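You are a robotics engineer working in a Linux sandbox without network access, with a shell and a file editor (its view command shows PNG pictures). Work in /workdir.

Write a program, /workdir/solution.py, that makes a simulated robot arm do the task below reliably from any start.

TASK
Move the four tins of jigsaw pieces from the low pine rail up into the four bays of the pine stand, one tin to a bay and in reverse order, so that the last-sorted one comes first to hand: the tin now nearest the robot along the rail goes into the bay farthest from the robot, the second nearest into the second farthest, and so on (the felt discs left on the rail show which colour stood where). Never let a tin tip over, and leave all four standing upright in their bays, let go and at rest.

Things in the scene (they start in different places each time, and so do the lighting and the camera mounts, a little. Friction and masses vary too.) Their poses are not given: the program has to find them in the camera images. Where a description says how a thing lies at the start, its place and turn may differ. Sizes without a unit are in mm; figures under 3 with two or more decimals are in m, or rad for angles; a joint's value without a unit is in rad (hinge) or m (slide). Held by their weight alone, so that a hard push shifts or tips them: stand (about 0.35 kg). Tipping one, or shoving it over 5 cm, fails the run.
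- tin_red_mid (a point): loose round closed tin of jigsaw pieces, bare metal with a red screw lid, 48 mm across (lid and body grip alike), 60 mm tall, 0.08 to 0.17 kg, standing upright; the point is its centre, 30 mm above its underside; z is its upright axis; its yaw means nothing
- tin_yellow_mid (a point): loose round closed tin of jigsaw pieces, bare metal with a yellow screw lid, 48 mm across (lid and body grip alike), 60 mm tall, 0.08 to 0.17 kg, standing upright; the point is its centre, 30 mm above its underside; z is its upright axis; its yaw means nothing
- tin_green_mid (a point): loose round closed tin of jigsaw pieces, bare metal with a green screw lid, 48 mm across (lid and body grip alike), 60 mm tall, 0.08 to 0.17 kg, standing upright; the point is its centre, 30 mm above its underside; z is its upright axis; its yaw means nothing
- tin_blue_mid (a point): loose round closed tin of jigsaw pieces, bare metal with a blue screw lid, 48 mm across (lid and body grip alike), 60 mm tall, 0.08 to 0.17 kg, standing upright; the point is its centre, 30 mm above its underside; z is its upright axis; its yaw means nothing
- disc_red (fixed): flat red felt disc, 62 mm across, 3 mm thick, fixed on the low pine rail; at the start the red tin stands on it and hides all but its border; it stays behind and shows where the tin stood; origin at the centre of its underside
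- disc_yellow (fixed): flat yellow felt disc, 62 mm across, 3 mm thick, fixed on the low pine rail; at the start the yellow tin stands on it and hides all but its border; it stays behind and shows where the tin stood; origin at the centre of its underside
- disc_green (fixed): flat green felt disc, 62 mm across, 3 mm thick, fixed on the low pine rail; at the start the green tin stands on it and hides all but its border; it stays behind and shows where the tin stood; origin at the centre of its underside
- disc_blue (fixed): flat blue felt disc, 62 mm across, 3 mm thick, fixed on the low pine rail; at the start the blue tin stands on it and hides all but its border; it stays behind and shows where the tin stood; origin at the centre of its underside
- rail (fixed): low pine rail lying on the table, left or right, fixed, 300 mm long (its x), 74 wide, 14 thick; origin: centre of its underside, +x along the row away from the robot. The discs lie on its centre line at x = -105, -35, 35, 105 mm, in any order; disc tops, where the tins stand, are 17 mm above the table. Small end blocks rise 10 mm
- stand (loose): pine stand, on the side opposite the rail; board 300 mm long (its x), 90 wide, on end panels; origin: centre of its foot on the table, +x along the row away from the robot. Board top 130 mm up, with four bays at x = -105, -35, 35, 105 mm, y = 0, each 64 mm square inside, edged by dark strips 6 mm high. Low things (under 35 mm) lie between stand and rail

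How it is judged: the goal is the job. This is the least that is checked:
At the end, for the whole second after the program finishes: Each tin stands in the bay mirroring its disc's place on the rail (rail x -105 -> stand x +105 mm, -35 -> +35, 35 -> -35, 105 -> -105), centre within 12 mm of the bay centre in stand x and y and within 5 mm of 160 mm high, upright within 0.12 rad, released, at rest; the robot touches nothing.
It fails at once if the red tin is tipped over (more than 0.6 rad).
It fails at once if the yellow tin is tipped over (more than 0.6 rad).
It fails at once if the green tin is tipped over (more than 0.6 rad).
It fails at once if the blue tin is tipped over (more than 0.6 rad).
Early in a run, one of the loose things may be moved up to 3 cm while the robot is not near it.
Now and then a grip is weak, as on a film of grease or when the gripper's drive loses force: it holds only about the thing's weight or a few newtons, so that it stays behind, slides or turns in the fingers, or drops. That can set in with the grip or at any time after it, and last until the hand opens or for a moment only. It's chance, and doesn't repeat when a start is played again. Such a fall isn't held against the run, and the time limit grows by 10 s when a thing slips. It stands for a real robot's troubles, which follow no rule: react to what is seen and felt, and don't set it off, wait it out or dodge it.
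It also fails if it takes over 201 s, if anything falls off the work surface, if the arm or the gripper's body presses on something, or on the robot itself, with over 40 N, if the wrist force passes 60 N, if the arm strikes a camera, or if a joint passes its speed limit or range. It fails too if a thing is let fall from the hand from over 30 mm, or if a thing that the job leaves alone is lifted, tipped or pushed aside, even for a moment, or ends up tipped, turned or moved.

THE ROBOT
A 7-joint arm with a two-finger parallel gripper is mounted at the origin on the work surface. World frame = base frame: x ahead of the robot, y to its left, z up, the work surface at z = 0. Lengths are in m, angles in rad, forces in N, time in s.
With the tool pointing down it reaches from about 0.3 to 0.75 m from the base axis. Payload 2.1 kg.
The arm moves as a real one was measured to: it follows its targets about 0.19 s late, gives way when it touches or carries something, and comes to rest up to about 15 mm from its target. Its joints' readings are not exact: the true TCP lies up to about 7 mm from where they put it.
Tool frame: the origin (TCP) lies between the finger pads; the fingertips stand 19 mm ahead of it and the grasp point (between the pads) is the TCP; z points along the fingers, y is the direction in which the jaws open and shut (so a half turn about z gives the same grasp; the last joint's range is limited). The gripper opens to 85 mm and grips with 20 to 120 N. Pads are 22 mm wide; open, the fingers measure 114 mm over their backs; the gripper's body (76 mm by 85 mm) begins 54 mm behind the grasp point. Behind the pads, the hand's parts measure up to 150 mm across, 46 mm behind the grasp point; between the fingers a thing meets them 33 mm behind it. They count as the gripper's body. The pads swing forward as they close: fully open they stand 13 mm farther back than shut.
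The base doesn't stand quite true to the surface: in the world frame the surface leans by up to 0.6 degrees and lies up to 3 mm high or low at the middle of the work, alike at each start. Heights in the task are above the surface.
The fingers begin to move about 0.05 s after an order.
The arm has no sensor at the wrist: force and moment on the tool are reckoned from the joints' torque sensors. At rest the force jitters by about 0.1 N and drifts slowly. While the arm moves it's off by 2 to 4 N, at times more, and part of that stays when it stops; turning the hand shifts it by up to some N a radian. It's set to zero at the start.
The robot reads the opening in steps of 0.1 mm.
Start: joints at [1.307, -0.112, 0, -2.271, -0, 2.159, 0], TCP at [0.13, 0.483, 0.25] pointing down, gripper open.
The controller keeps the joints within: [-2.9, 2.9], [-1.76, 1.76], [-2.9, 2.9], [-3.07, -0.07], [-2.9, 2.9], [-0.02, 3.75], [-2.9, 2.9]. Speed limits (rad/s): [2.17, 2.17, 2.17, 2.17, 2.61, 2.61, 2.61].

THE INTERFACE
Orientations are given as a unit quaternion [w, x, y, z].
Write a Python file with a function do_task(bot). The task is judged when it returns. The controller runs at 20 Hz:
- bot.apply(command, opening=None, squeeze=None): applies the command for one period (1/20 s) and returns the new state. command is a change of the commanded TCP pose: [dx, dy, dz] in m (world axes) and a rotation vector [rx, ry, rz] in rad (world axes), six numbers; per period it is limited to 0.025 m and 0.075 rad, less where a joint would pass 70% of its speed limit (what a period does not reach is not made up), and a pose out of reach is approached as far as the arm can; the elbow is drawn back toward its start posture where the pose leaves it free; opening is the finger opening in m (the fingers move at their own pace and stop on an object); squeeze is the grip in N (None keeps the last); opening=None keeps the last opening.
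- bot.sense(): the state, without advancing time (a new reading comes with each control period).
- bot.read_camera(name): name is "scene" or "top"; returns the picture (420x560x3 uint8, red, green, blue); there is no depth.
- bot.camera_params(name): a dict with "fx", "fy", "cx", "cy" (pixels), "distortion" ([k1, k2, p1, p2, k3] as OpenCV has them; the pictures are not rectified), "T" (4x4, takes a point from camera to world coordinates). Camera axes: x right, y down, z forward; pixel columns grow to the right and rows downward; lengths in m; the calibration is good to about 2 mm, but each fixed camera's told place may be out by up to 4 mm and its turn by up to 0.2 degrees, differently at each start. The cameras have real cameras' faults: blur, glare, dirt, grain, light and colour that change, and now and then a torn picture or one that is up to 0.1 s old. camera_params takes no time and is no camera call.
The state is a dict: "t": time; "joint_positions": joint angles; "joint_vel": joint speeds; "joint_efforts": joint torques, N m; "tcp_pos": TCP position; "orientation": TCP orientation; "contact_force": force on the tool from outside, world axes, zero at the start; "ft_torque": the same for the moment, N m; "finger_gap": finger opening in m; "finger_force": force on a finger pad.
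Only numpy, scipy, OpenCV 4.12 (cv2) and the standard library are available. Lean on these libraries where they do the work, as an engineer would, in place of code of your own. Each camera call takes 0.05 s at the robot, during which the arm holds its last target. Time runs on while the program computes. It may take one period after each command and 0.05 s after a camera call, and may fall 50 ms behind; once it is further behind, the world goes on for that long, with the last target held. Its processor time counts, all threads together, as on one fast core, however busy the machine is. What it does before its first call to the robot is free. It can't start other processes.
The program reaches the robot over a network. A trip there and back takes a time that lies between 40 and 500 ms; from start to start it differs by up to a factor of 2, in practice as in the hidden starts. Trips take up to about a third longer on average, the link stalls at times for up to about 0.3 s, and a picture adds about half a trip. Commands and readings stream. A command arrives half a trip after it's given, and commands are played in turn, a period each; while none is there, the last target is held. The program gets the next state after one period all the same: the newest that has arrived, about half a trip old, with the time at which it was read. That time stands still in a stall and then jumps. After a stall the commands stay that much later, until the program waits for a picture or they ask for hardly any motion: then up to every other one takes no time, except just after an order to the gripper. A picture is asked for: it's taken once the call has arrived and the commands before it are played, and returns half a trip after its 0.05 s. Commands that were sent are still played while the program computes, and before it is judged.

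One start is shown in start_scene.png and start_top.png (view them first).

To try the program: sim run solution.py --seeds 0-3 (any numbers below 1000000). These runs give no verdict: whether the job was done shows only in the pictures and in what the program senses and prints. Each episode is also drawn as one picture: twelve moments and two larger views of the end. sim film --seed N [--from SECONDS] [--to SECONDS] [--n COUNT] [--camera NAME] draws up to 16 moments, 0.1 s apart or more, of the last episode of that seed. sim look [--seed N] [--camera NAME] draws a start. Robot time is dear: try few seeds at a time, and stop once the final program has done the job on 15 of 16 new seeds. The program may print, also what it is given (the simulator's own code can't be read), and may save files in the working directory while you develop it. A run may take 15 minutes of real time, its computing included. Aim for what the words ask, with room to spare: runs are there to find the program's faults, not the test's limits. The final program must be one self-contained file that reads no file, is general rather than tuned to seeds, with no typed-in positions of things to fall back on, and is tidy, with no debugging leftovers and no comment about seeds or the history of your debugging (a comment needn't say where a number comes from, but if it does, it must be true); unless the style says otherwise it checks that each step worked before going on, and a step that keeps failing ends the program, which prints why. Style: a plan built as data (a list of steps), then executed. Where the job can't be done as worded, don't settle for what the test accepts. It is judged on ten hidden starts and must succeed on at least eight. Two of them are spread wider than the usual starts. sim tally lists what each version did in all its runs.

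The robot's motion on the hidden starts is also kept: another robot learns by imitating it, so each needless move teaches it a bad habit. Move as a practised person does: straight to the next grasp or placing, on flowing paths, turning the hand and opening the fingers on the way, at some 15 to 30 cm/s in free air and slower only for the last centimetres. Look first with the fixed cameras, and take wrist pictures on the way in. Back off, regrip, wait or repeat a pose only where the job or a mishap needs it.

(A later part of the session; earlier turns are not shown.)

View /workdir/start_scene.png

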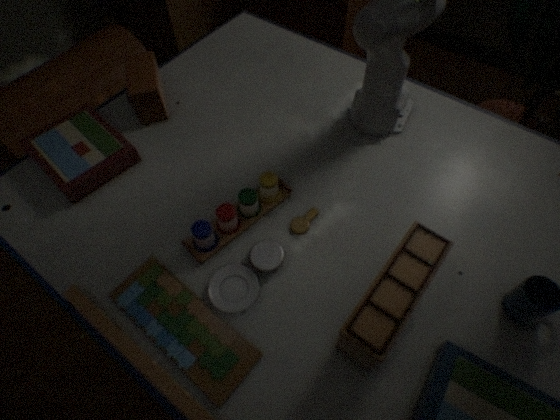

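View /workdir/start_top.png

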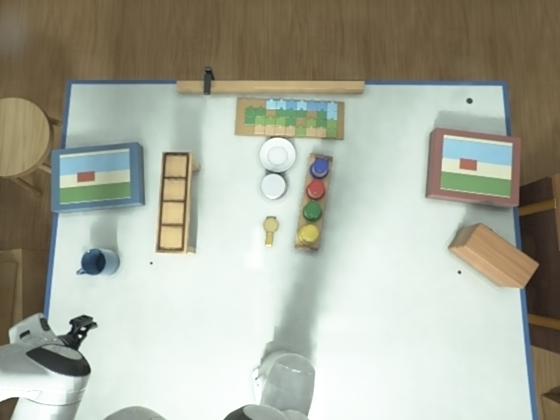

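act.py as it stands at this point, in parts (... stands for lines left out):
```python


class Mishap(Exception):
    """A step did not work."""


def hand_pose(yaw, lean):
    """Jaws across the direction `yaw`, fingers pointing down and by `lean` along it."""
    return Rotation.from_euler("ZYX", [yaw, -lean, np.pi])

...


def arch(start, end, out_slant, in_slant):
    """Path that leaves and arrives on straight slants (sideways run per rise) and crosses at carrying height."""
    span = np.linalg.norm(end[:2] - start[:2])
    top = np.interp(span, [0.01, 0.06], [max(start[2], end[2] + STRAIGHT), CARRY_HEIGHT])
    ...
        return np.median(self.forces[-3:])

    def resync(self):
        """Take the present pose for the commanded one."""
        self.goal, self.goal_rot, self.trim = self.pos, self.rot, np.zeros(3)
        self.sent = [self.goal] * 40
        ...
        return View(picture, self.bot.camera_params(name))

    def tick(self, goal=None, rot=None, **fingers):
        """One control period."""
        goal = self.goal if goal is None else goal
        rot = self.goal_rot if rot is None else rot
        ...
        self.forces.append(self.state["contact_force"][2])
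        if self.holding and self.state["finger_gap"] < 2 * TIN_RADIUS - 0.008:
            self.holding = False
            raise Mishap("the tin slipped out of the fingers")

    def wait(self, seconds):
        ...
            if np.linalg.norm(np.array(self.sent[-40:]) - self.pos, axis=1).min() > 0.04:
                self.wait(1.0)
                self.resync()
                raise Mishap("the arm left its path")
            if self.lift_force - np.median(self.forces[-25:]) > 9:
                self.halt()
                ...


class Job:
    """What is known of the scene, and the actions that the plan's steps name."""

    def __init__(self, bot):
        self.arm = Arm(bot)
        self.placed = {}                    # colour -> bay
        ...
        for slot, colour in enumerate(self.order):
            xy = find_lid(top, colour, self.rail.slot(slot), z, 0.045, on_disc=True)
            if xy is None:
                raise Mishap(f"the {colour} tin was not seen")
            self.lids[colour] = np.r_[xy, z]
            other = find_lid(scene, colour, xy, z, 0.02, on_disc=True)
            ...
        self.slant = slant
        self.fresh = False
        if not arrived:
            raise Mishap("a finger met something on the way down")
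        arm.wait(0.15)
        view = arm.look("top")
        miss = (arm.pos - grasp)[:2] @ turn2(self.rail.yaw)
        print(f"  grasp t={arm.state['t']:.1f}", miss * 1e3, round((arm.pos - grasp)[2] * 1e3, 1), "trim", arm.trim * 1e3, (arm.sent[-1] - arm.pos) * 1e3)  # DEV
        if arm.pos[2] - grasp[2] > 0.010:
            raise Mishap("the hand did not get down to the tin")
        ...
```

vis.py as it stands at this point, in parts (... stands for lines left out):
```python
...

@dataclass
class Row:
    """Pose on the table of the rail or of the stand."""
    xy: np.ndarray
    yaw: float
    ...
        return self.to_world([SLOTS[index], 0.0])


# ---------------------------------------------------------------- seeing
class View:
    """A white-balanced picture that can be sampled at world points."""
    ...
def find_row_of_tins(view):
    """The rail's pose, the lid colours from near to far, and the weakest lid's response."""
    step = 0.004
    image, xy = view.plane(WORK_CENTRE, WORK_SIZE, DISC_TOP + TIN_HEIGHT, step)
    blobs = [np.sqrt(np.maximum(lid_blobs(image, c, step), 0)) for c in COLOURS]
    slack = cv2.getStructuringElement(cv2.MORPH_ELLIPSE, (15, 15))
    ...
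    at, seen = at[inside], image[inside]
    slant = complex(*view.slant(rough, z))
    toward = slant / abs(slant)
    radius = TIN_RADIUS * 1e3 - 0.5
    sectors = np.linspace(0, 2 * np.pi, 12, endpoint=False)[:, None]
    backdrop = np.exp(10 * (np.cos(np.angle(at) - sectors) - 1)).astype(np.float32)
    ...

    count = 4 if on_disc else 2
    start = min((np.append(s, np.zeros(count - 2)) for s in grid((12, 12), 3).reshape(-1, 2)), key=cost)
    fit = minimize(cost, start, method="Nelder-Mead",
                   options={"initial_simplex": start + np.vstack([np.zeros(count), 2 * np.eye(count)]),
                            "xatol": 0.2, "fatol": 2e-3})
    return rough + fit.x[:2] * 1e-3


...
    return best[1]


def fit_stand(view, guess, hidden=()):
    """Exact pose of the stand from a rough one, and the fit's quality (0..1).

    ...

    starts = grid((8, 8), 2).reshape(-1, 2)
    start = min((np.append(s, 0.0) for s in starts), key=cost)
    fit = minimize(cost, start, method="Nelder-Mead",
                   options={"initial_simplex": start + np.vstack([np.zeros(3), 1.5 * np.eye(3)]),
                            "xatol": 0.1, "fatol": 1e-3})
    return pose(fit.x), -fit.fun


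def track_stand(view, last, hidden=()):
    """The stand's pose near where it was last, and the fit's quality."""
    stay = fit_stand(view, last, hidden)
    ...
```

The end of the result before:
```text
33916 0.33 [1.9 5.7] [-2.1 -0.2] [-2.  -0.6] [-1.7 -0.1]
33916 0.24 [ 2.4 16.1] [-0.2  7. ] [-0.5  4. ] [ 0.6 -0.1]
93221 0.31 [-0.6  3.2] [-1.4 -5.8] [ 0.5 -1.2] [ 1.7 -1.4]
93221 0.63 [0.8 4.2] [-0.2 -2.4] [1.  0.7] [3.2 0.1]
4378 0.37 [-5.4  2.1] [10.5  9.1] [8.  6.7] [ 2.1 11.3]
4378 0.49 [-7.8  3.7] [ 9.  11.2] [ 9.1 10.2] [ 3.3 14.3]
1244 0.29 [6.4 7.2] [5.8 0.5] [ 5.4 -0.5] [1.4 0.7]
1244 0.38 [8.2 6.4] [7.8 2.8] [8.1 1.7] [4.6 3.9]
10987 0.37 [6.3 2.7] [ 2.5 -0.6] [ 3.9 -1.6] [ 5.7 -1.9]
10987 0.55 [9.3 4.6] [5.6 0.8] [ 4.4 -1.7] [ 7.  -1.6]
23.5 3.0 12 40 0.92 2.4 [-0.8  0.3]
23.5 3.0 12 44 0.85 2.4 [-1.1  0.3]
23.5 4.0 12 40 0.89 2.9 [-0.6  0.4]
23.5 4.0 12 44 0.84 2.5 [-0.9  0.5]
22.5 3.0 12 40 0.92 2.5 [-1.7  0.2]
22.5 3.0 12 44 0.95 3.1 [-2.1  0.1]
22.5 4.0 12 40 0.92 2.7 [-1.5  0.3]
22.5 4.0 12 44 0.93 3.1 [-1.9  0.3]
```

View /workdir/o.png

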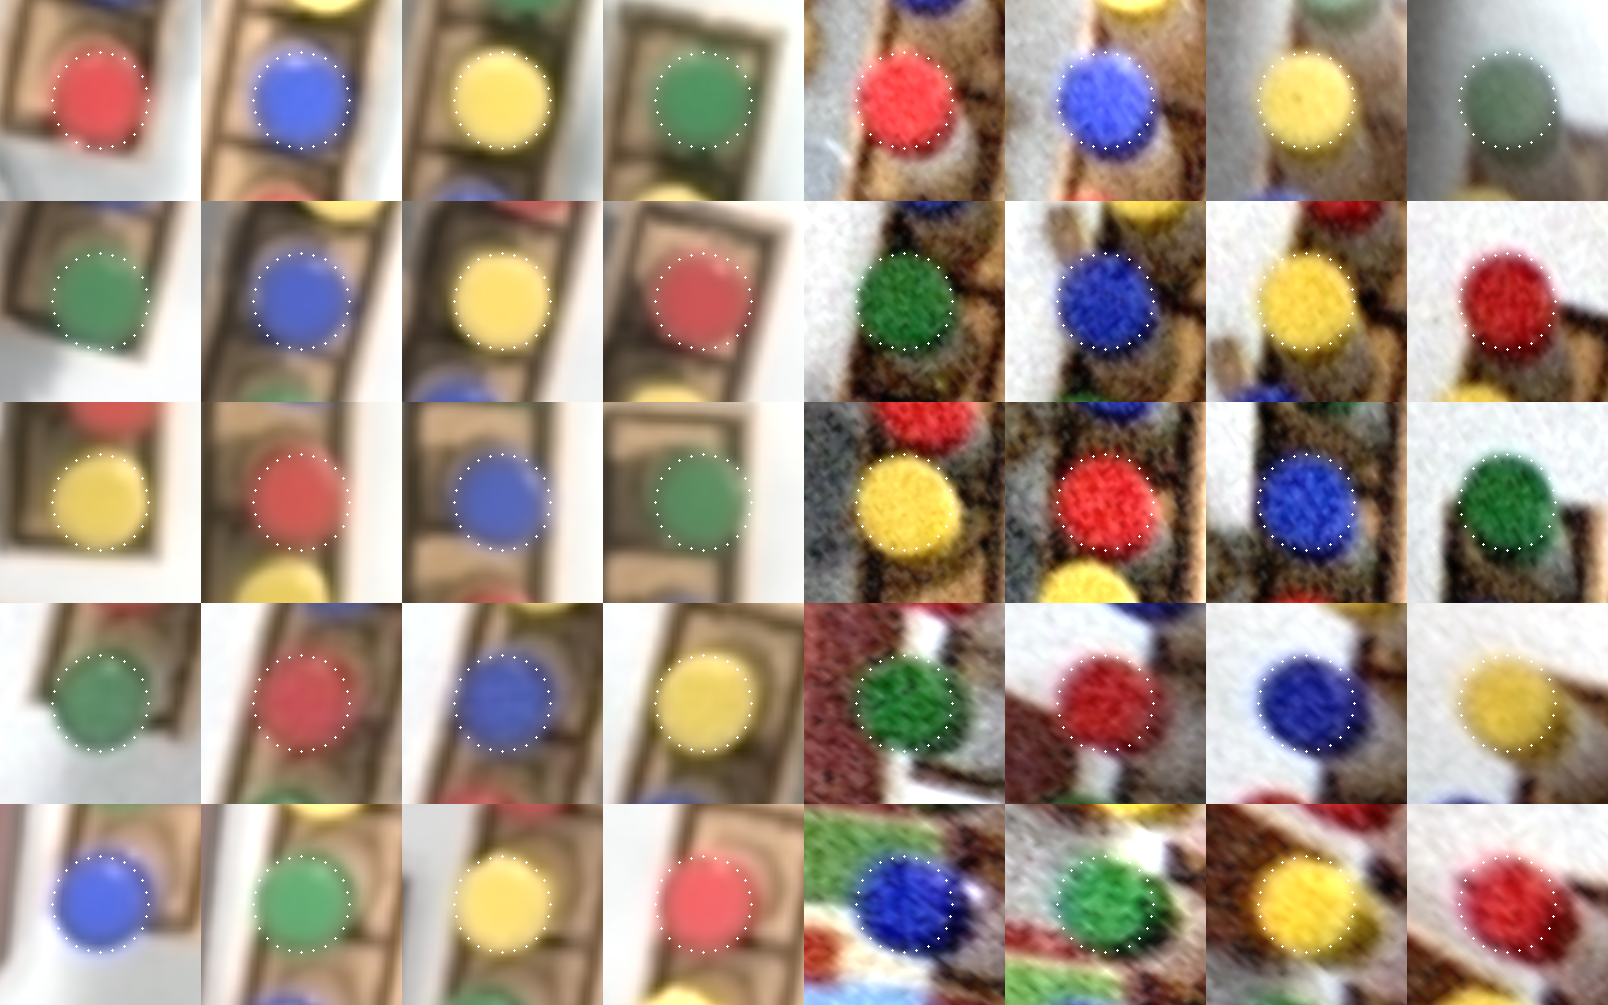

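```bash
cd /workdir; cat > dev.py <<'E'
"""Move four tins from the rail into the bays of the stand, in reverse order.

The fixed cameras find the tins and the stand. While the hand rests at one side, the top camera
checks the other. The height at which a tin touches down tells a bay's floor from its edging.
"""
import itertools
from collections import Counter, deque
from dataclasses import dataclass

import cv2
import numpy as np
from scipy.ndimage import uniform_filter1d
from scipy.optimize import minimize
from scipy.spatial.transform import Rotation

cv2.setNumThreads(1)

# Lengths are in m, angles in rad, forces in N.
COLOURS = ("red", "yellow", "green", "blue")
SLOTS = np.array([-0.105, -0.035, 0.035, 0.105])        # along the rail, and along the stand
TIN_RADIUS, TIN_HEIGHT, LID_BAND = 0.024, 0.060, 0.010
DISC_RADIUS, DISC_TOP = 0.031, 0.017
BOARD_TOP, STRIP_HEIGHT, BAY_HALF = 0.130, 0.006, 0.032
RAIL_HALF, STAND_HALF = np.array([0.150, 0.037]), np.array([0.150, 0.045])
GRID_LEVEL = BOARD_TOP + STRIP_HEIGHT / 2
LID_ON_RAIL, LID_ON_STAND = DISC_TOP + TIN_HEIGHT, BOARD_TOP + TIN_HEIGHT
SURFACE_SLOPE = np.array([0.004, -0.0095])              # the table's lean in the base frame, from touch-downs

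WORK_CENTRE, WORK_SIZE = np.array([0.50, 0.0]), (0.70, 1.10)    # the part of the table that is searched
FAINTEST_LID, FAINTEST_GRID = 0.04, 0.25

PERIOD = 0.05
CRUISE, CREEP, ACCELERATION, TURN_RATE = 0.28, 0.035, 0.7, 0.8
CARRY_HEIGHT = 0.265
STRAIGHT = 0.05         # height over which the hand arrives and leaves in a straight line
SLANT = 0.33            # of that line: it keeps each joint turning one way, so that its friction is steady
OPEN, SQUEEZE = 0.085, 40.0
GRASP_DEPTH = 0.016     # of the TCP below the lid's top
PROBES = ((0, -0.007), (0, 0.007), (-0.007, 0), (0.007, 0))     # tried in turn when a tin meets a strip
MAX_MISHAPS = 4         # per tin
UP = np.array([0.0, 0.0, 1.0])


class Mishap(Exception):
    """A step did not work."""


def turn2(yaw):
    c, s = np.cos(yaw), np.sin(yaw)
    return np.array([[c, -s], [s, c]])


@dataclass
class Row:
    """Pose on the table of the rail or of the stand."""
    xy: np.ndarray
    yaw: float

    def to_world(self, local):
        return np.asarray(local) @ turn2(self.yaw).T + self.xy

    def to_local(self, world):
        return (np.asarray(world) - self.xy) @ turn2(self.yaw)

    def slot(self, index):
        return self.to_world([SLOTS[index], 0.0])

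    def distance(self, world, half):
        """From points to the rectangle with the given half sides."""
        return np.linalg.norm(np.maximum(np.abs(self.to_local(world)) - half, 0), axis=-1)


E
python3 - <<'E'
s=open('vis.py').read()
s=s[s.index('# ---------------------------------------------------------------- seeing'):]
s=s.replace("radius = TIN_RADIUS * 1e3 - 0.5","radius = TIN_RADIUS * 1e3").replace("< 40","< 42").replace("WORK_SIZE, DISC_TOP + TIN_HEIGHT,","WORK_SIZE, LID_ON_RAIL,")
open('dev.py','a').write(s)
E
cat >> dev.py <<'E'


# ---------------------------------------------------------------- moving
def hand_pose(yaw, lean=0.0):
    """Jaws across the direction `yaw`, fingers pointing down and by `lean` along it."""
    return Rotation.from_euler("ZYX", [yaw, -lean, np.pi])


def lean_for(*places):
    """The hand points straight down, unless one of the places is only reached by pointing outward."""
    return np.interp(max(np.linalg.norm(p[:2]) for p in places), [0.72, 0.80], [0.0, np.radians(15)])


def bezier(points, count=40):
    t = np.linspace(0, 1, count)[:, None]
    a, b, c = np.asarray(points, float)
    return (1 - t) ** 2 * a + 2 * t * (1 - t) * b + t ** 2 * c


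def arch(start, end, out_slant, in_slant):
    """Path that leaves and arrives on straight slants (sideways run per rise) and crosses at carrying height."""
    span = np.linalg.norm(end[:2] - in_slant * end[2] - start[:2] + in_slant * start[2])
    top = max(np.interp(span, [0.04, 0.07], [end[2] + 0.03, CARRY_HEIGHT]), start[2], end[2])
    sides = []
    for z in (start[2], end[2]):
        bend = min(z + STRAIGHT, max(z, top - 0.015))
        width = min(0.5, max(0.09, 1.1 * (top - bend)) / max(span, 1e-6))
        sides.append(np.vstack([[0, z], bezier([[0, bend], [0, top], [width, top]])]))
    way_down = sides[1][::-1] * [-1, 1] + [1, 0]
    share, z = np.vstack([sides[0], np.linspace(sides[0][-1], way_down[0], 40), way_down]).T
    leave, arrive = start[:2] + np.outer(z - start[2], out_slant), end[:2] + np.outer(z - end[2], in_slant)
    xy = leave + share[:, None] * (arrive - leave)
    middle = xy[len(xy) // 2]
    radius = np.linalg.norm(middle)
    wanted = min(0.45, (np.linalg.norm(start[:2]) + np.linalg.norm(end[:2])) / 2) * (span > 0.2)
    bulge = middle / radius * max(0.0, wanted - radius)       # swing round the base, not past it
    return np.column_stack([xy + np.outer(4 * share * (1 - share), bulge), z])


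def timed(path, turn, creep):
    """Points one period apart along a path whose last `creep` is slow, and the share of a turn done by each."""
    run = np.r_[0, np.cumsum(np.linalg.norm(np.diff(path, axis=0), axis=1))]
    s = np.linspace(0, max(run[-1], 1e-4), 300)
    points = np.column_stack([np.interp(s, run, c) for c in path.T])
    margin = min(STRAIGHT, 0.15 * s[-1])
    u = np.clip((s - margin) / (s[-1] - 2.5 * margin), 0, 1)
    share = u * u * (3 - 2 * u)
    bend = np.linalg.norm(np.gradient(np.gradient(points, s, axis=0), s, axis=0), axis=1)
    limit = np.minimum.reduce([
        np.full_like(s, CRUISE),
        np.sqrt(ACCELERATION / (uniform_filter1d(bend, 9) + 1e-6)).clip(min=CREEP),
        TURN_RATE / (turn * np.gradient(share, s) + 1e-6),
        0.06 + 3.0 * s,                                       # gentle while among the tins
        CREEP + 3.5 * np.maximum(s[-1] - s - creep, 0)])
    limit[[0, -1]] = 0
    v = np.sqrt(np.min(limit ** 2 + 2 * ACCELERATION * np.abs(s[:, None] - s), axis=1))
    t = np.r_[0, np.cumsum(2 * np.diff(s) / (v[1:] + v[:-1]))]
    ticks = np.linspace(0, t[-1], int(np.ceil(t[-1] / PERIOD)) + 1)[1:]
    return np.column_stack([np.interp(ticks, t, c) for c in points.T]), np.interp(ticks, t, share)


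class Arm:
    """Streams poses to the robot, trims out its sideways error and watches force and grip."""

    def __init__(self, bot):
        self.bot = bot
        self.state = bot.sense()
        self.lag = 10               # periods from an order until its effect is read back
        self.slant = np.zeros(2)    # of the line on which the hand last arrived
        self.holding = False
        self.resync()

    @property
    def pos(self):
        return np.asarray(self.state["tcp_pos"])

    @property
    def rot(self):
        return Rotation.from_quat(self.state["orientation"], scalar_first=True)

    def resync(self):
        """Take the present pose for the commanded one."""
        self.goal, self.goal_rot, self.trim = self.pos, self.rot, np.zeros(3)
        self.sent = [self.goal] * 40
        self.forces = [self.state["contact_force"][2]] * 10

    def look(self, name):
        picture = self.bot.read_camera(name)
        self.state = self.bot.sense()
        self.sent += [self.sent[-1]] * self.lag
        return View(picture, self.bot.camera_params(name))

    def tick(self, goal=None, rot=None, **fingers):
        """One control period."""
        goal = self.goal if goal is None else goal
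        rot = self.goal_rot if rot is None else rot
        command = np.r_[goal + self.trim - self.sent[-1], (rot * self.goal_rot.inv()).as_rotvec()]
        self.sent.append(goal + self.trim)
        self.goal, self.goal_rot = goal, rot
        self.state = self.bot.apply(command, **fingers)
        self.forces.append(self.state["contact_force"][2])
        if self.holding and self.state["finger_gap"] < 2 * TIN_RADIUS - 0.008:
            self.holding = False
            self.brake()
            raise Mishap("the tin slipped out of the fingers")

    def wait(self, seconds):
        for _ in range(round(seconds / PERIOD)):
            self.tick()

    def wait_for(self, condition, seconds=1.5):
        for _ in range(round(seconds / PERIOD)):
            if condition(self.state):
                return True
            self.tick()
        return False

    def brake(self):
        step = self.sent[-1] - self.sent[-2]
        for share in (0.75, 0.5, 0.25):
            self.tick(self.goal + share * step)

    def shortfall(self, slant):
        """By how much the arm lies beside the slanted line that its orders follow."""
        short = self.sent[-self.lag] - self.pos
        return np.r_[short[:2] - slant * short[2], 0.0]

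    def follow(self, path, rot=None, trim=None, slant=None, creep=0.0, opening=None):
        """Run along a path, turning the hand on the way. Returns False if something stops it from below.

        With `slant`, the path ends on such a line, and the arm is steered onto it."""
        start = self.goal_rot
        turn = np.zeros(3) if rot is None else (rot * start.inv()).as_rotvec()
        retrim = np.zeros(3) if trim is None else trim - self.trim
        points, shares = timed(np.asarray(path), np.linalg.norm(turn), creep)
        for point, share, step in zip(points, shares, np.diff(shares, prepend=0)):
            self.trim = self.trim + step * retrim
            sinking = self.sent[-self.lag][2] < self.sent[-self.lag - 1][2]
            if slant is not None and share == 1 and sinking and self.pos[2] - points[-1, 2] < STRAIGHT - 0.005:
                self.trim = self.trim + 0.25 * (self.shortfall(slant) - self.trim)
            self.tick(point, Rotation.from_rotvec(share * turn) * start, opening=opening if share > 0 else None)
            if np.linalg.norm(np.array(self.sent[-40:]) - self.pos, axis=1).min() > 0.04:
                self.wait(1.0)
                self.resync()
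                raise Mishap("the arm left its path")
            if sinking and share > 0.9 and np.median(self.forces[-3:]) - np.median(self.forces[-25:]) > 8:
                for back in np.linspace(self.goal, self.pos, 7)[1:]:
                    self.tick(back)
                return False
        return True

    def travel(self, end, slant, rot, trim, creep=0.0, opening=None, tail=()):
        """Leave the way the hand came, cross over and come down on `end`."""
        path = np.vstack([arch(self.goal, end, self.slant, slant), *tail])
        self.slant = slant
        return self.follow(path, rot, trim, slant if creep else None, creep, opening)

    def rise(self, height):
        self.follow([self.goal, self.goal + height * np.r_[self.slant, 1]])

    def let_go(self):
        self.holding = False
        self.tick(opening=OPEN)
        self.wait(0.15)


# ---------------------------------------------------------------- the job
@dataclass
class Step:
    action: str
    colour: str = None


class Job:
    """What is known of the scene, and the actions that the plan's steps name.

    Places are kept as the top camera sees them."""

    def __init__(self, bot):
        self.arm = Arm(bot)
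        self.lids = {}              # colour -> centre of the lid's top
        self.placed = []
        self.strays = []            # tins seen not to stand in the bay they were put in
        self.released_at = {}       # colour -> where the arm's readings put the tin, until it has been seen
        self.aim_errors = []        # where tins were seen, less where the readings put them
        self.board_errors = []      # height at which tins touched the board, less the height reckoned
        self.trims = {}
        self.just_seen = False

    def survey(self, _):
        """Find the rail, the tins and the stand."""
        arm = self.arm
        self.first_view = top = arm.look("top")
        asked = arm.state["t"]
        scene = arm.look("scene")
        trip = (arm.state["t"] - asked - PERIOD) / 1.5
        arm.lag = int(np.clip(round((trip + 0.22) / PERIOD), 6, 15))

        self.rail, self.order, response = find_row_of_tins(top)
        rough = search_stand(top, WORK_CENTRE, WORK_SIZE, np.radians(np.arange(-44, 45, 4)))
        self.stand, quality = fit_stand(top, rough)
        print("survey", self.order, round(response, 2), round(quality, 2), arm.lag, self.rail.xy * 1e3, self.stand.xy * 1e3)  # DEV
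        if response < 2 * FAINTEST_LID or quality < FAINTEST_GRID or abs(self.rail.xy[1] - self.stand.xy[1]) < 0.15:
            raise Mishap("the row of tins and the stand were not both seen")
        self.bays = {colour: len(SLOTS) - 1 - slot for slot, colour in enumerate(self.order)}
        offsets = []
        for slot, colour in enumerate(self.order):
            xy = find_lid(top, colour, self.rail.slot(slot), LID_ON_RAIL, 0.045, on_disc=True)
            if xy is None:
                raise Mishap(f"the {colour} tin was not seen")
            self.lids[colour] = np.r_[xy, LID_ON_RAIL]
            other = find_lid(scene, colour, xy, LID_ON_RAIL, 0.02, on_disc=True)
            if other is not None:
                offsets.append(other - xy)

        # The scene camera sees things a few mm from where the top camera does; the arm aims between them.
        self.rail_offset = self.stand_offset = np.median(offsets, axis=0) if offsets else np.zeros(2)
        seen, quality = track_stand(scene, self.stand)
        if quality > FAINTEST_GRID and np.linalg.norm(seen.xy - self.stand.xy - self.rail_offset) < 0.008:
            self.stand_offset = seen.xy - self.stand.xy
        self.shift = (self.rail_offset + self.stand_offset) / 4
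        print("  offsets", self.rail_offset * 1e3, self.stand_offset * 1e3)  # DEV

    def bay(self, colour):
        return self.stand.slot(self.bays[colour])

    def update_stand(self, view, offset=0.0, extra=()):
        """Follow the stand if it has moved; returns whether it has."""
        hidden = [(xy + offset, LID_ON_STAND) for xy in [*map(self.bay, self.placed), *extra]]
        last = Row(self.stand.xy + offset, self.stand.yaw)
        seen, quality = track_stand(view, last, hidden)
        move = max(np.linalg.norm(seen.slot(end) - last.slot(end)) for end in (0, -1))
        gain = quality - grid_contrast(view, last, hidden)
        print("  stand", (seen.xy - last.xy) * 1e3, round(move * 1e3, 1), round(quality, 2), round(gain, 2))  # DEV
        if quality < FAINTEST_GRID or move < 0.002 or gain < 0.04:
            return False
        self.stand = Row(seen.xy - offset, seen.yaw)
        return True

    def in_bay(self, view, colour, offset=0.0):
        """Where the tin is seen in its bay, or None."""
        xy = find_lid(view, colour, self.bay(colour) + offset, LID_ON_STAND, 0.03)
        if xy is None:
            return None
        miss = (xy - offset - self.bay(colour)) @ turn2(self.stand.yaw)
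        print("  in bay", colour, miss * 1e3)  # DEV
        return xy - offset if np.abs(miss).max() < BAY_HALF - TIN_RADIUS + 0.0025 else None

    def review_stand(self, view):
        """Check the tins that were put down since the last look, and learn from where they stand."""
        moved = self.update_stand(view)
        for colour, reckoned in self.released_at.items():
            xy = self.in_bay(view, colour)
            if xy is None:
                self.strays.append(colour)
            elif not moved:
                self.aim_errors.append(xy + self.shift - reckoned)
                print("  AIM", self.aim_errors[-1] * 1e3)  # DEV
        self.released_at.clear()

    def review_rail(self, view):
        """Look where the next tin stands now; a change is believed only once the hand has looked closer."""
        self.just_seen = False
        for colour in [c for c in self.order if c not in self.placed][:1]:
            lid = self.lids[colour]
            xy = find_lid(view, colour, lid[:2], lid[2], 0.04, on_disc=True)
            if xy is not None:
                self.just_seen = np.linalg.norm(xy - lid[:2]) < 0.004
                print("  next", (xy - lid[:2]) * 1e3)  # DEV
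                lid[:2] = (xy + lid[:2]) / 2 if self.just_seen else xy

    def site(self, point):
        if point[2] > BOARD_TOP:
            return "stand"
        return "rail" if self.rail.distance(point[:2], RAIL_HALF) < 0.02 else "table"

    def trim_at(self, point):
        """The trim last found there; at first, an allowance for the arm falling short when it reaches out."""
        return self.trims.get(self.site(point), np.r_[0.015 * point[:2], 0.0])

    def approach(self, colour, xy, yaw):
        """Slant on which to come down: from the robot's side, and steeper if a tin stands there."""
        ahead = turn2(yaw)[:, 0]
        crowded = any(np.linalg.norm(lid[:2] - xy + 0.07 * ahead) < 0.05
                      for other, lid in self.lids.items() if other != colour)
        return -ahead * (SLANT / 3 if crowded else SLANT)

    def grasp_yaw(self, colour):
        """The row's direction if that leaves the fingers room, else the nearest one that does."""
        lid = self.lids[colour]
        on_stand = self.site(lid) == "stand"
        others = np.array([other[:2] for c, other in self.lids.items() if c != colour])

        def merit(yaw):
            hand = Row(lid[:2], yaw)
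            fingers = hand.to_world([[0, 0.05], [0, -0.05]])
            room = np.linalg.norm(fingers[:, None] - others, axis=2).min() - TIN_RADIUS - 0.013
            if not on_stand:
                room = min(room, self.stand.distance(hand.to_world([[0, 0.075], [0, -0.075]]), STAND_HALF).min())
            return min(room, 0.015) - 0.002 * abs(yaw - usual)

        usual = (self.stand if on_stand else self.rail).yaw
        return max(usual + np.radians(np.arange(-90, 91, 15)), key=merit)

    def pick(self, colour):
        arm, lid = self.arm, self.lids[colour]
        site, yaw = self.site(lid), self.grasp_yaw(colour)
        self.lean = lean_for(lid, self.bay(colour))
        rot, slant = hand_pose(yaw, self.lean), self.approach(colour, lid[:2], yaw)
        back, to_grasp = np.r_[slant, 1], np.r_[self.shift, -GRASP_DEPTH]
        if self.just_seen:
            arrived = arm.travel(lid + to_grasp, slant, rot, self.trim_at(lid), creep=0.02, opening=OPEN)
        else:
            arm.travel(lid + to_grasp + 0.07 * back, slant, rot, self.trim_at(lid), opening=OPEN)
            xy = find_lid(arm.look("scene"), colour, lid[:2] + self.rail_offset, lid[2], 0.04, site == "rail")
            print("  closer", None if xy is None else (xy - self.rail_offset - lid[:2]) * 1e3)  # DEV
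            if xy is not None and np.linalg.norm(xy - self.rail_offset - lid[:2]) > 0.006:
                lid[:2] = xy - self.rail_offset
            grasp = lid + to_grasp
            path = np.vstack([bezier([arm.goal, grasp + 0.06 * back, grasp + 0.04 * back]), grasp])
            arrived = arm.follow(path, slant=slant, creep=0.02)
        self.just_seen = False
        grasp = lid + to_grasp
        if arrived:
            arm.wait(0.2)
        if not (arrived and arm.wait_for(lambda state: state["tcp_pos"][2] - grasp[2] < 0.012, 0.8)):
            raise Mishap("a finger met something on the way down")

        arm.tick(opening=0.0, squeeze=SQUEEZE)
        if site == "rail":
            self.review_stand(arm.look("top"))
        firm = arm.wait_for(lambda state: state["finger_force"] > SQUEEZE / 2)
        gap = arm.state["finger_gap"]
        print(f"  grasp t={arm.state['t']:.1f}", (arm.pos - grasp) * 1e3, "trim", arm.trim * 1e3, gap, round(arm.state["finger_force"]))  # DEV
        if not firm or abs(gap - 2 * TIN_RADIUS) > 0.004:
            raise Mishap(f"no firm grip (gap {gap * 1e3:.0f} mm, {arm.state['finger_force']:.0f} N)")
        # The jaws have centred the tin between them; along the pads it is where it was seen.
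        foot = lid + np.r_[self.shift, -TIN_HEIGHT] - arm.pos
        self.foot_in_hand = arm.rot.inv().apply(foot) * [1, 0, 1]
        if abs(self.foot_in_hand[0] - np.sin(self.lean) * foot[2]) > 0.008:
            raise Mishap("the tin is held by the pads' edge")
        self.trims[site] = arm.shortfall(slant)
        arm.holding = True

    def foot(self):
        """Centre of the held tin's underside, by the arm's readings."""
        return self.arm.pos + self.arm.rot.apply(self.foot_in_hand)

    def lower(self, colour, xy, z):
        """Bring the held tin's underside to a point, and a little further. Returns the top camera's picture."""
        arm = self.arm
        rot, slant = hand_pose(self.stand.yaw, self.lean), self.approach(colour, xy, self.stand.yaw)
        end = np.r_[xy, z + 0.002] - rot.apply(self.foot_in_hand)
        press = np.r_[0.006 * slant, -0.005]        # a little inward, as the arm gives way outward
        arm.travel(end, slant, rot, self.trim_at(end), creep=0.033, tail=[end + press])
        self.trims["stand"] = arm.trim
        arm.wait(0.2)
        view = arm.look("top")
        for _ in range(3):
            if self.foot()[2] > z - 0.0028:
                break
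            print("  deeper", round((self.foot()[2] - z) * 1e3, 1))  # DEV
            z -= 0.004
            arm.follow([arm.goal, arm.goal - 0.004 * UP])
            arm.wait(arm.lag * PERIOD + 0.2)
        return view

    def place(self, colour):
        arm = self.arm
        aim_error = np.sum(self.aim_errors, axis=0) / (len(self.aim_errors) + 0.4)
        reckoned = BOARD_TOP + SURFACE_SLOPE @ (self.bay(colour) - self.lids[colour][:2])
        floor = reckoned + np.median([0.0, *self.board_errors])
        probes, probe, heights = deque(PROBES), (0, 0), []
        for attempt in itertools.count():
            aim = self.bay(colour) + self.shift - aim_error + turn2(self.stand.yaw) @ probe
            view = self.lower(colour, aim, floor)
            foot = self.foot()
            early, wide = foot[2] - floor, np.linalg.norm(foot[:2] - aim)
            print(f"  touch t={arm.state['t']:.1f} early {early * 1e3:.1f}", (foot[:2] - aim) @ turn2(self.stand.yaw) * 1e3, probe, "trim", arm.trim * 1e3)  # DEV
            if early < 0.6 * STRIP_HEIGHT:
                break
            if attempt > len(PROBES) + 3:
                raise Mishap("the tin does not go down into its bay")
            # Too high: the stand has moved, the tin is on a strip, or it has slid down in the fingers.
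            arm.rise(0.02)
            if self.update_stand(arm.look("scene"), self.stand_offset, [self.bay(colour)]) or (wide > 0.007 and not attempt):
                if early > 1.5 * STRIP_HEIGHT:
                    floor = foot[2]
                continue
            heights.append(foot[2])
            if early < 1.5 * STRIP_HEIGHT and probes:
                probe = probes.popleft()
            else:
                probe, floor = (0, 0), min(heights)
        if arm.state["finger_gap"] < 2 * TIN_RADIUS - 0.008:
            raise Mishap("the tin slipped out of the fingers")
        if not attempt and abs(foot[2] - reckoned) < 0.005:
            self.board_errors.append(foot[2] - reckoned)
        arm.let_go()
        self.placed.append(colour)
        self.released_at[colour] = foot[:2]
        self.lids[colour] = np.r_[self.bay(colour), LID_ON_STAND]
        self.review_rail(view)

    def stand_aside(self):
        """Take the arm out of both cameras' view of the work."""
        side = np.sign(self.arm.goal[1]) or 1.0
        self.arm.travel(np.array([0.25, 0.43 * side, CARRY_HEIGHT]), np.zeros(2), hand_pose(0.6 * side), np.zeros(3))

    def locate(self, colour):
        """Centre of the lid of an upright tin that both cameras see, wherever it stands, or None."""
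        top, scene = self.arm.look("top"), self.arm.look("scene")
        self.update_stand(top)
        step, last = 0.004, self.lids[colour]
        (now, xy), (before, _) = (v.plane(WORK_CENTRE, WORK_SIZE, LID_ON_RAIL, step) for v in (top, self.first_view))
        new = lid_blobs(now, colour, step) - cv2.dilate(lid_blobs(before, colour, step).clip(0), np.ones((3, 3)))
        at_last = spot_lid(top, colour, last[:2], last[2], 0.035)[0]
        for spot, level in ((xy[peak(new)], LID_ON_RAIL), (at_last, last[2])):
            # Along the top camera's line of sight, the lid is where the scene camera sees it too.
            line = [np.r_[spot + top.slant(spot, level) * (z - level), z] for z in np.arange(0.0, 0.21, 0.01)]
            rough = max(line, key=lambda p: spot_lid(scene, colour, p[:2] + self.rail_offset, p[2], 0.005)[1])
            a = find_lid(top, colour, rough[:2], rough[2], 0.012, self.site(rough) == "rail")
            b = find_lid(scene, colour, rough[:2] + self.rail_offset, rough[2], 0.012, self.site(rough) == "rail")
            print("  locate", rough * 1e3, a, b)  # DEV
            if a is None or b is None:
                continue
            apart = top.slant(a, rough[2]) - scene.slant(b, rough[2])
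            z = rough[2] + (b - self.rail_offset - a) @ apart / (apart @ apart)
            print("  height", z)  # DEV
            if z > TIN_HEIGHT - 0.012:
                likely = min((TIN_HEIGHT, LID_ON_RAIL, LID_ON_STAND), key=lambda known: abs(known - z))
                z = likely if abs(likely - z) < 0.010 else z
                return np.r_[a + top.slant(a, rough[2]) * (z - rough[2]), z]
        return None

    def find(self, colour):
        """After a mishap: free the hand and find the tin again."""
        arm = self.arm
        if colour in self.placed:
            self.placed.remove(colour)
        arm.let_go()
        if arm.goal[2] < CARRY_HEIGHT - 0.03:
            arm.rise(min(0.1, CARRY_HEIGHT - arm.goal[2]))
        lid = self.locate(colour)
        if lid is None:
            self.stand_aside()
            lid = self.locate(colour)
        if lid is None:
            raise Mishap("the tin is not seen standing anywhere")
        self.lids[colour], self.just_seen = lid, True

    def inspect(self, _):
        """Draw the hand back and see that every tin stands in its bay."""
        arm = self.arm
        arm.rise(max(0.0, CARRY_HEIGHT - arm.goal[2]))
        view = arm.look("scene")
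        if arm.state["finger_gap"] < OPEN - 0.01:
            raise Mishap("the fingers did not open")
        if any(self.in_bay(view, colour, self.stand_offset) is None for colour in self.released_at):
            self.stand_aside()
            self.review_stand(arm.look("top"))


def moving(colour):
    return [Step("pick", colour), Step("place", colour)]


def execute(job, steps):
    """Carry out the steps in turn, adding new ones to mend what goes wrong. Returns whether all were done."""
    plan, mishaps = deque(steps), Counter()
    while plan:
        step = plan.popleft()
        print(step.action, step.colour)  # DEV
        try:
            getattr(job, step.action)(step.colour)
        except Mishap as mishap:
            print(f"{step.action} {step.colour or ''}: {mishap}")
            mishaps[step.colour] += 1
            if step.colour is None or job.arm.holding:
                mend = [step]
            else:
                while plan and plan[0].colour == step.colour:
                    plan.popleft()
                mend = [Step("find", step.colour), *moving(step.colour)]
            plan.extendleft(reversed(mend))
        if job.strays and not job.arm.holding:
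            colour = job.strays.pop()
            print(f"the {colour} tin is not standing in its bay")
            mishaps[colour] += 1
            again = [Step("inspect")] if step.action == "inspect" else []
            plan.extendleft(reversed([Step("find", colour), *moving(colour), *again]))
        if max(mishaps.values(), default=0) > MAX_MISHAPS:
            print(f"giving up: '{step.action}' keeps failing")
            return False
    return True


def do_task(bot):
    np.set_printoptions(precision=1, suppress=True)  # DEV
    job = Job(bot)
    if execute(job, [Step("survey")]):
        plan = [step for colour in job.order for step in moving(colour)] + [Step("inspect")]
        if execute(job, plan):
            print("all four tins stand in their bays")
E
python3 - <<'E'
s=open('dev.py').read()
a=s.index('def fit_stand');b=s.index('def track_stand')
s=s[:a]+'''def grid_scorer(view, near, hidden):
    """A function that rates (0..1) how well a pose of the stand matches the bays' edges.

    `hidden` lists the places of tins on the stand, which cover part of the edges."""
    points = bay_edge_points()
    world = near.to_world(points[0])
    seen = np.ones(len(world), bool)
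    for xy, rise in itertools.product(hidden, np.linspace(0, TIN_HEIGHT, 7)):
        seen &= np.linalg.norm(world + view.slant(world, GRID_LEVEL) * rise - xy, axis=1) > TIN_RADIUS + 0.003
    points = points[:, seen]
    level = np.log(view.image[..., 0] + 0.1)

    def score(pose):
        floor, strip = cv2.remap(level, *view.pixels(pose.to_world(points), GRID_LEVEL), cv2.INTER_CUBIC)
        return np.tanh((floor - strip) / 0.6).mean()

    return score


def fit_stand(view, guess, hidden=()):
    """Exact pose of the stand from a rough one, and the fit's quality."""
    score = grid_scorer(view, guess, hidden)

    def pose(v):
        return Row(guess.xy + v[:2] * 1e-3, guess.yaw + v[2] * 1e-2)

    start = max((np.append(s, 0.0) for s in grid((8, 8), 2).reshape(-1, 2)), key=lambda v: score(pose(v)))
    fit = descend(lambda v: -score(pose(v)), start)
    return pose(fit.x), -fit.fun


'''+s[b:]
s=s.replace('''    fit = minimize(cost, start, method="Nelder-Mead",
                   options={"initial_simplex": start + np.vstack([np.zeros(count), 2 * np.eye(count)]),
                            "xatol": 0.2, "fatol": 2e-3})
    return rough + fit.x[:2] * 1e-3''','''    return rough + descend(cost, start).x[:2] * 1e-3''')
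s=s.replace('''def tint(''','''def descend(cost, start):
    """Local minimum of a cost whose arguments are scaled like millimetres."""
    simplex = start + np.vstack([np.zeros(len(start)), 2 * np.eye(len(start))])
    return minimize(cost, start, method="Nelder-Mead",
                    options={"initial_simplex": simplex, "xatol": 0.15, "fatol": 2e-3})


def tint(''')
s=s.replace("hidden = [(xy + offset, LID_ON_STAND) for xy in","hidden = [xy + offset for xy in").replace("grid_contrast(view, last, hidden)","grid_scorer(view, last, hidden)(last)")
open('dev.py','w').write(s)
E
cat dev.py rec.py > x4.py; sim run x4.py --seeds 6-11
```

```text
seed 6: ran (43.44 s, 0.39 s of it while the program computed)
  peaks (forces smoothed over 0.04 s; joint_speed as a share of its limit): {'wrist_N': 6.01, 'joint_speed': 0.5}
  printed:
    survey None
    survey ['red', 'yellow', 'blue', 'green'] 0.29 0.54 9 [548. 180.] [ 583.  -234.1]
      offsets [4.5 1.9] [ 2.  -0.2]
    pick red
      closer [-1.2  1.4]
      stand [23.3 -2.6] 23.5 0.53 0.3
      grasp t=6.8 [2.  1.1 1.4] trim [7.3 4.1 0. ] 0.047152 42
    place red
      touch t=11.8 early -1.3 [0.1 0.2] (0, 0) trim [ 8.  -5.5  0. ]
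      next [-0.1  0.2]
    pick yellow
      stand [ 0.  -0.1] 0.4 0.49 0.0
      in bay red [5.6 5.4]
      AIM [6.  4.6]
      grasp t=16.9 [2.2 1.1 0.7] trim [9.1 2.9 0. ] 0.047376 25
    place yellow
      touch t=21.7 early -0.1 [2.4 2.5] (0, 0) trim [12.  -2.1  0. ]
      next [-0.4  0. ]
    pick blue
      stand [ 0.  -0.6] 1.4 0.45 0.01
      in bay yellow [4.6 2.2]
      AIM [6.5 2.8]
      grasp t=26.4 [ 3.8 -0.1  1.4] trim [10.2  2.   0. ] 0.047152 42
    place blue
      touch t=30.9 early -0.9 [ 1.6 -0.1] (0, 0) trim [10.  -3.7  0. ]
      next [-1.  -1.3]
    pick green
      stand [ 0.1 -0.9] 1.7 0.42 0.02
      in bay blue [ 4.2 -1. ]
      AIM [7.7 1.9]
      grasp t=35.6 [ 4.3 -1.   1.3] trim [11.   1.8  0. ] 0.047152 42
    place green
      touch t=40.4 early -0.8 [ 2.  -1.6] (0, 0) trim [ 6.1 -1.7  0. ]
    inspect None
      in bay green [ 4.  -1.3]
    all four tins stand in their bays
    saved 73766
seed 7: ran (60.05 s, 0.43 s of it while the program computed)
  peaks (forces smoothed over 0.04 s; joint_speed as a share of its limit): {'wrist_N': 8.49, 'joint_speed': 0.34}
  printed:
    survey None
    survey ['yellow', 'blue', 'red', 'green'] 0.25 0.55 10 [ 532. -264.] [555.7 168. ]
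      offsets [-3.5 -0.9] [0.  2.5]
    pick yellow
      closer [ 0.  -0.1]
      stand [-13.7  -7.6] 15.7 0.56 0.62
      grasp t=8.1 [ 1.4 -1.2  1.1] trim [ 6.8 -5.4  0. ] 0.047152 41
    place yellow
      touch t=13.2 early 8.2 [ 2.2 -1.3] (0, 0) trim [10.9  1.7  0. ]
      stand [-1.2 -1.5] 2.7 0.31 0.08
      touch t=16.1 early 8.1 [ 3.8 -2.3] (0, 0) trim [2.2 2.  0. ]
      stand [0.6 0.3] 1.2 0.32 0.02
      touch t=19.1 early 8.3 [-4.  -0.8] (0, -0.007) trim [1.4 1.9 0. ]
      stand [-0.7  0. ] 1.9 0.33 0.05
      touch t=22.3 early 13.4 [-5.4 -1. ] (0, 0.007) trim [1.3 2.1 0. ]
      stand [-0.9 -1.9] 3.2 0.19 0.02
      touch t=25.4 early 5.0 [-7.4 -0.6] (0, 0) trim [2.1 1.7 0. ]
      stand [2.7 0. ] 3.6 0.28 0.11
      touch t=28.4 early 0.5 [-6.2 -1. ] (0, 0) trim [4.6 2.4 0. ]
      next [0. 0.]
    pick blue
      stand [-1.2  1.6] 3.1 0.52 0.09
      in bay yellow [-7.7  1.6]
      grasp t=33.2 [ 2.7 -0.7  1.4] trim [ 8.  -4.6  0. ] 0.047264 42
    place blue
      touch t=37.9 early 1.2 [1.4 0.6] (0, 0) trim [11.4  1.4  0. ]
      next [0.5 0.3]
    pick red
      stand [-0. -0.] 0.1 0.52 0.0
      in bay blue [1.7 5.4]
      AIM [-0.6  4.8]
      grasp t=42.6 [3.  0.1 0.8] trim [ 9.  -4.1  0. ] 0.047264 42
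    place red
      touch t=47.3 early 1.0 [1.6 1.1] (0, 0) trim [10.2  1.6  0. ]
      next [-0.3  0.1]
    pick green
      stand [0.5 0.3] 0.6 0.48 0.0
      in bay red [-0.6  1.1]
      AIM [-2.5  3.1]
      grasp t=52.1 [3.2 0.2 0.9] trim [ 9.5 -4.3  0. ] 0.047264 42
    place green
      touch t=56.9 early 0.4 [1.2 1.3] (0, 0) trim [4.8 0.5 0. ]
    inspect None
      in bay green [-2.1 -0.2]
    all four tins stand in their bays
    saved 76792
seed 8: ran (54.14 s, 0.69 s of it while the program computed)
  peaks (forces smoothed over 0.04 s; joint_speed as a share of its limit): {'wrist_N': 5.69, 'joint_speed': 0.38}
  printed:
    survey None
    survey ['red', 'yellow', 'green', 'blue'] 0.27 0.59 11 [456. 336.] [ 493.5 -132.2]
      offsets [3.7 1.5] [0.  0.7]
    pick red
      closer [1.4 0.7]
      stand [15.3  3. ] 15.8 0.59 0.62
      grasp t=6.8 [1.7 1.8 1.5] trim [5.4 7.1 0. ] 0.047152 42
    place red
      touch t=12.0 early -2.3 [2.7 1.8] (0, 0) trim [10.9 -2.   0. ]
      next [-0.8  0.3]
    pick yellow
      stand [ 0.3 -0.2] 0.7 0.56 0.0
      in bay red [6.9 4.9]
      AIM [4.4 2.9]
      grasp t=17.0 [1.3 1.4 0.7] trim [7.  5.9 0. ] 0.047376 23
    place yellow
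      touch t=22.0 early -1.0 [ 1.7 -0.6] (0, 0) trim [10.2 -1.3  0. ]
      next [-0.4 -0.6]
    pick green
      stand [ 0.8 -0.6] 1.5 0.51 0.03
      in bay yellow [1.3 0. ]
      AIM [2.8 2.7]
      grasp t=27.1 [3.  0.4 1.5] trim [8.  5.2 0. ] 0.047152 42
    place green
    place green: the tin slipped out of the fingers
    find green
      stand [ 0.7 -0.6] 1.7 0.51 0.03
      locate [332.3  93.   60. ] None None
      locate [479.6 346.7  40. ] None [0.5 0.4]
      stand [ 0.7 -0.6] 1.6 0.51 0.03
      locate [487.2 322.9   0. ] [0.5 0.3] [0.5 0.3]
      height 0.021384011437883904
      locate [492.9 345.3  60. ] [0.5 0.4] [0.5 0.4]
      height 0.07566405326213654
    pick green
      stand [ 0.7 -0.7] 1.7 0.51 0.03
      grasp t=36.0 [2.4 0.3 0.6] trim [7.6 5.9 0. ] 0.047376 22
    place green
      touch t=40.8 early 2.2 [ 1.9 -1.1] (0, 0) trim [ 9.5 -2.3  0. ]
      next [-0.5 -0.4]
    pick blue
      stand [ 0.7 -0.9] 1.9 0.46 0.04
      in bay green [ 2.  -0.6]
      AIM [3.2 2.8]
      grasp t=46.0 [4.4 0.7 1.1] trim [9.4 5.6 0. ] 0.047152 42
    place blue
      touch t=51.0 early -1.6 [-0.3 -1.1] (0, 0) trim [ 4.6 -1.5  0. ]
    inspect None
      in bay blue [ 3.7 -0.4]
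    all four tins stand in their bays
    saved 13758
seed 9: ran (42.67 s, 0.45 s of it while the program computed)
  peaks (forces smoothed over 0.04 s; joint_speed as a share of its limit): {'wrist_N': 7.04, 'joint_speed': 0.4}
  printed:
    survey None
    survey ['red', 'green', 'blue', 'yellow'] 0.27 0.57 8 [ 496. -144.] [512.7 247.2]
      offsets [-7.   1.4] [-7.7  1.2]
    pick red
      closer [ 0.8 -1. ]
      stand [19.2  7.9] 20.8 0.56 0.46
      grasp t=7.4 [ 1.1 -2.2  1.5] trim [ 6.1 -5.3  0. ] 0.047152 42
    place red
      touch t=12.3 early 1.9 [ 2.8 -1.4] (0, 0) trim [10.   5.1  0. ]
      next [-0.4  0.3]
    pick green
      stand [0.  0.1] 0.3 0.54 0.0
      in bay red [2.1 5.8]
      AIM [-2.3  6.9]
      grasp t=17.2 [ 3.  -1.7  2. ] trim [ 8.1 -3.5  0. ] 0.047152 42
    place green
      touch t=21.8 early 0.5 [ 1.9 -0.4] (0, 0) trim [10.1  3.6  0. ]
      next [1.6 0.5]
    pick blue
      stand [0.  0.3] 0.7 0.53 0.0
      in bay green [3.1 0.7]
      AIM [-0.8  6.3]
      grasp t=26.4 [ 2.7 -0.7  1. ] trim [ 9.4 -2.5  0. ] 0.047376 27
    place blue
      touch t=30.7 early 0.9 [1. 1.] (0, 0) trim [9.4 3.3 0. ]
      next [0.5 0.4]
    pick yellow
      stand [0.  0.6] 1.0 0.5 0.01
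      in bay blue [0.3 1.2]
      AIM [-2.   5.5]
      grasp t=35.2 [3.  0.3 0.9] trim [ 9.9 -1.5  0. ] 0.047376 31
    place yellow
      touch t=39.6 early 0.7 [1.4 1.6] (0, 0) trim [4.8 1.6 0. ]
    inspect None
      in bay yellow [ 2. -1.]
    all four tins stand in their bays
    saved 85120
seed 10: ran (45.06 s, 0.51 s of it while the program computed)
  peaks (forces smoothed over 0.04 s; joint_speed as a share of its limit): {'wrist_N': 6.25, 'joint_speed': 0.38}
  printed:
    survey None
    survey ['blue', 'yellow', 'red', 'green'] 0.28 0.58 10 [504. 140.] [ 483.1 -295.5]
      offsets [0.9 3.8] [-1.1  1. ]
    pick blue
      closer [-0.2 -0.6]
      stand [  6.3 -20.1] 21.3 0.58 0.44
      grasp t=7.1 [1.7 0.8 1.2] trim [7.3 3.7 0. ] 0.047152 42
    place blue
      touch t=12.2 early -0.8 [2.7 0.8] (0, 0) trim [ 9.4 -5.8  0. ]
      next [-1.3  1. ]
    pick yellow
      stand [ 0.1 -0.2] 0.4 0.56 0.0
      in bay blue [7.4 5.2]
      AIM [3.8 5.3]
      grasp t=17.2 [2.8 1.8 1.7] trim [8.5 3.1 0. ] 0.047152 42
    place yellow
      touch t=22.1 early -0.8 [ 2.  -0.3] (0, 0) trim [ 9.5 -4.9  0. ]
      next [0.  0.4]
    pick red
      stand [ 0.1 -0.2] 0.3 0.5 0.0
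      in bay yellow [4.4 0. ]
      AIM [5.  4.5]
      grasp t=27.0 [2.5 0.2 1.3] trim [8.8 1.8 0. ] 0.047152 42
    place red
      touch t=32.0 early -0.2 [ 1.1 -2.3] (0, 0) trim [ 8.  -5.3  0. ]
      next [-0.5 -0.5]
    pick green
      stand [ 0.  -0.5] 0.6 0.46 0.0
      in bay red [ 1.  -2.3]
      AIM [3.6 4. ]
      grasp t=37.0 [ 2.7 -1.3  0.6] trim [9.6 1.3 0. ] 0.047152 41
    place green
      touch t=41.9 early 0.6 [ 1.1 -2.5] (0, 0) trim [ 6.8 -5.8  0. ]
    inspect None
      in bay green [ 2.6 -3.4]
    all four tins stand in their bays
    saved 60888
seed 11: ran (43.93 s, 0.55 s of it while the program computed)
  peaks (forces smoothed over 0.04 s; joint_speed as a share of its limit): {'wrist_N': 6.09, 'joint_speed': 0.35}
  printed:
    survey None
    survey ['blue', 'red', 'green', 'yellow'] 0.21 0.35 9 [464. 272.] [ 469.1 -132.7]
      offsets [ 2.3 -0.6] [ 0.8 -1.9]
    pick blue
      closer [0.7 0.1]
      stand [-8.4 25.6] 27.1 0.3 0.33
      grasp t=7.5 [1.5 1.1 1.5] trim [5.6 6.  0. ] 0.047152 42
    place blue
      touch t=12.4 early -2.1 [1.8 0.1] (0, 0) trim [10.9 -1.6  0. ]
      next [-0.3 -0.7]
    pick red
      stand [ 0.1 -0.2] 0.3 0.29 0.0
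      in bay blue [6.3 4.4]
      AIM [5.3 3.3]
      grasp t=17.4 [0.9 2.  0.7] trim [7.2 5.6 0. ] 0.047376 21
    place red
      touch t=22.1 early -0.6 [ 1.6 -0.8] (0, 0) trim [ 9.9 -1.9  0. ]
      next [-0.6 -0.8]
    pick green
      stand [ 0.6 -0.5] 1.1 0.25 0.0
      in bay red [ 3.3 -2.2]
      AIM [5.1 0.6]
      grasp t=26.8 [2.  0.8 0.7] trim [8.5 4.3 0. ] 0.047152 41
    place green
      touch t=31.3 early 0.3 [ 0.9 -1.1] (0, 0) trim [ 4.1 -1.1  0. ]
      next [-0.1  0.5]
    pick yellow
      stand [ 1.  -0.8] 1.5 0.22 0.01
      in bay green [ 2.3 -2. ]
      AIM [5.6 0.4]
      grasp t=36.1 [3.  0.  0.5] trim [9.8 3.7 0. ] 0.047376 22
    place yellow
      touch t=40.7 early 0.7 [-0.1 -1.6] (0, 0) trim [ 4.  -2.5  0. ]
    inspect None
      in bay yellow [ 2.  -0.7]
    all four tins stand in their bays
    saved 74857
seed 6 drawn, picture: /workdir/pics/film_27_6.png
seed 7 drawn, picture: /workdir/pics/film_27_7.png
seed 8 drawn, picture: /workdir/pics/film_27_8.png
seed 9 drawn, picture: /workdir/pics/film_27_9.png
seed 10 drawn, picture: /workdir/pics/film_27_10.png
seed 11 drawn, picture: /workdir/pics/film_27_11.png
6 run
```

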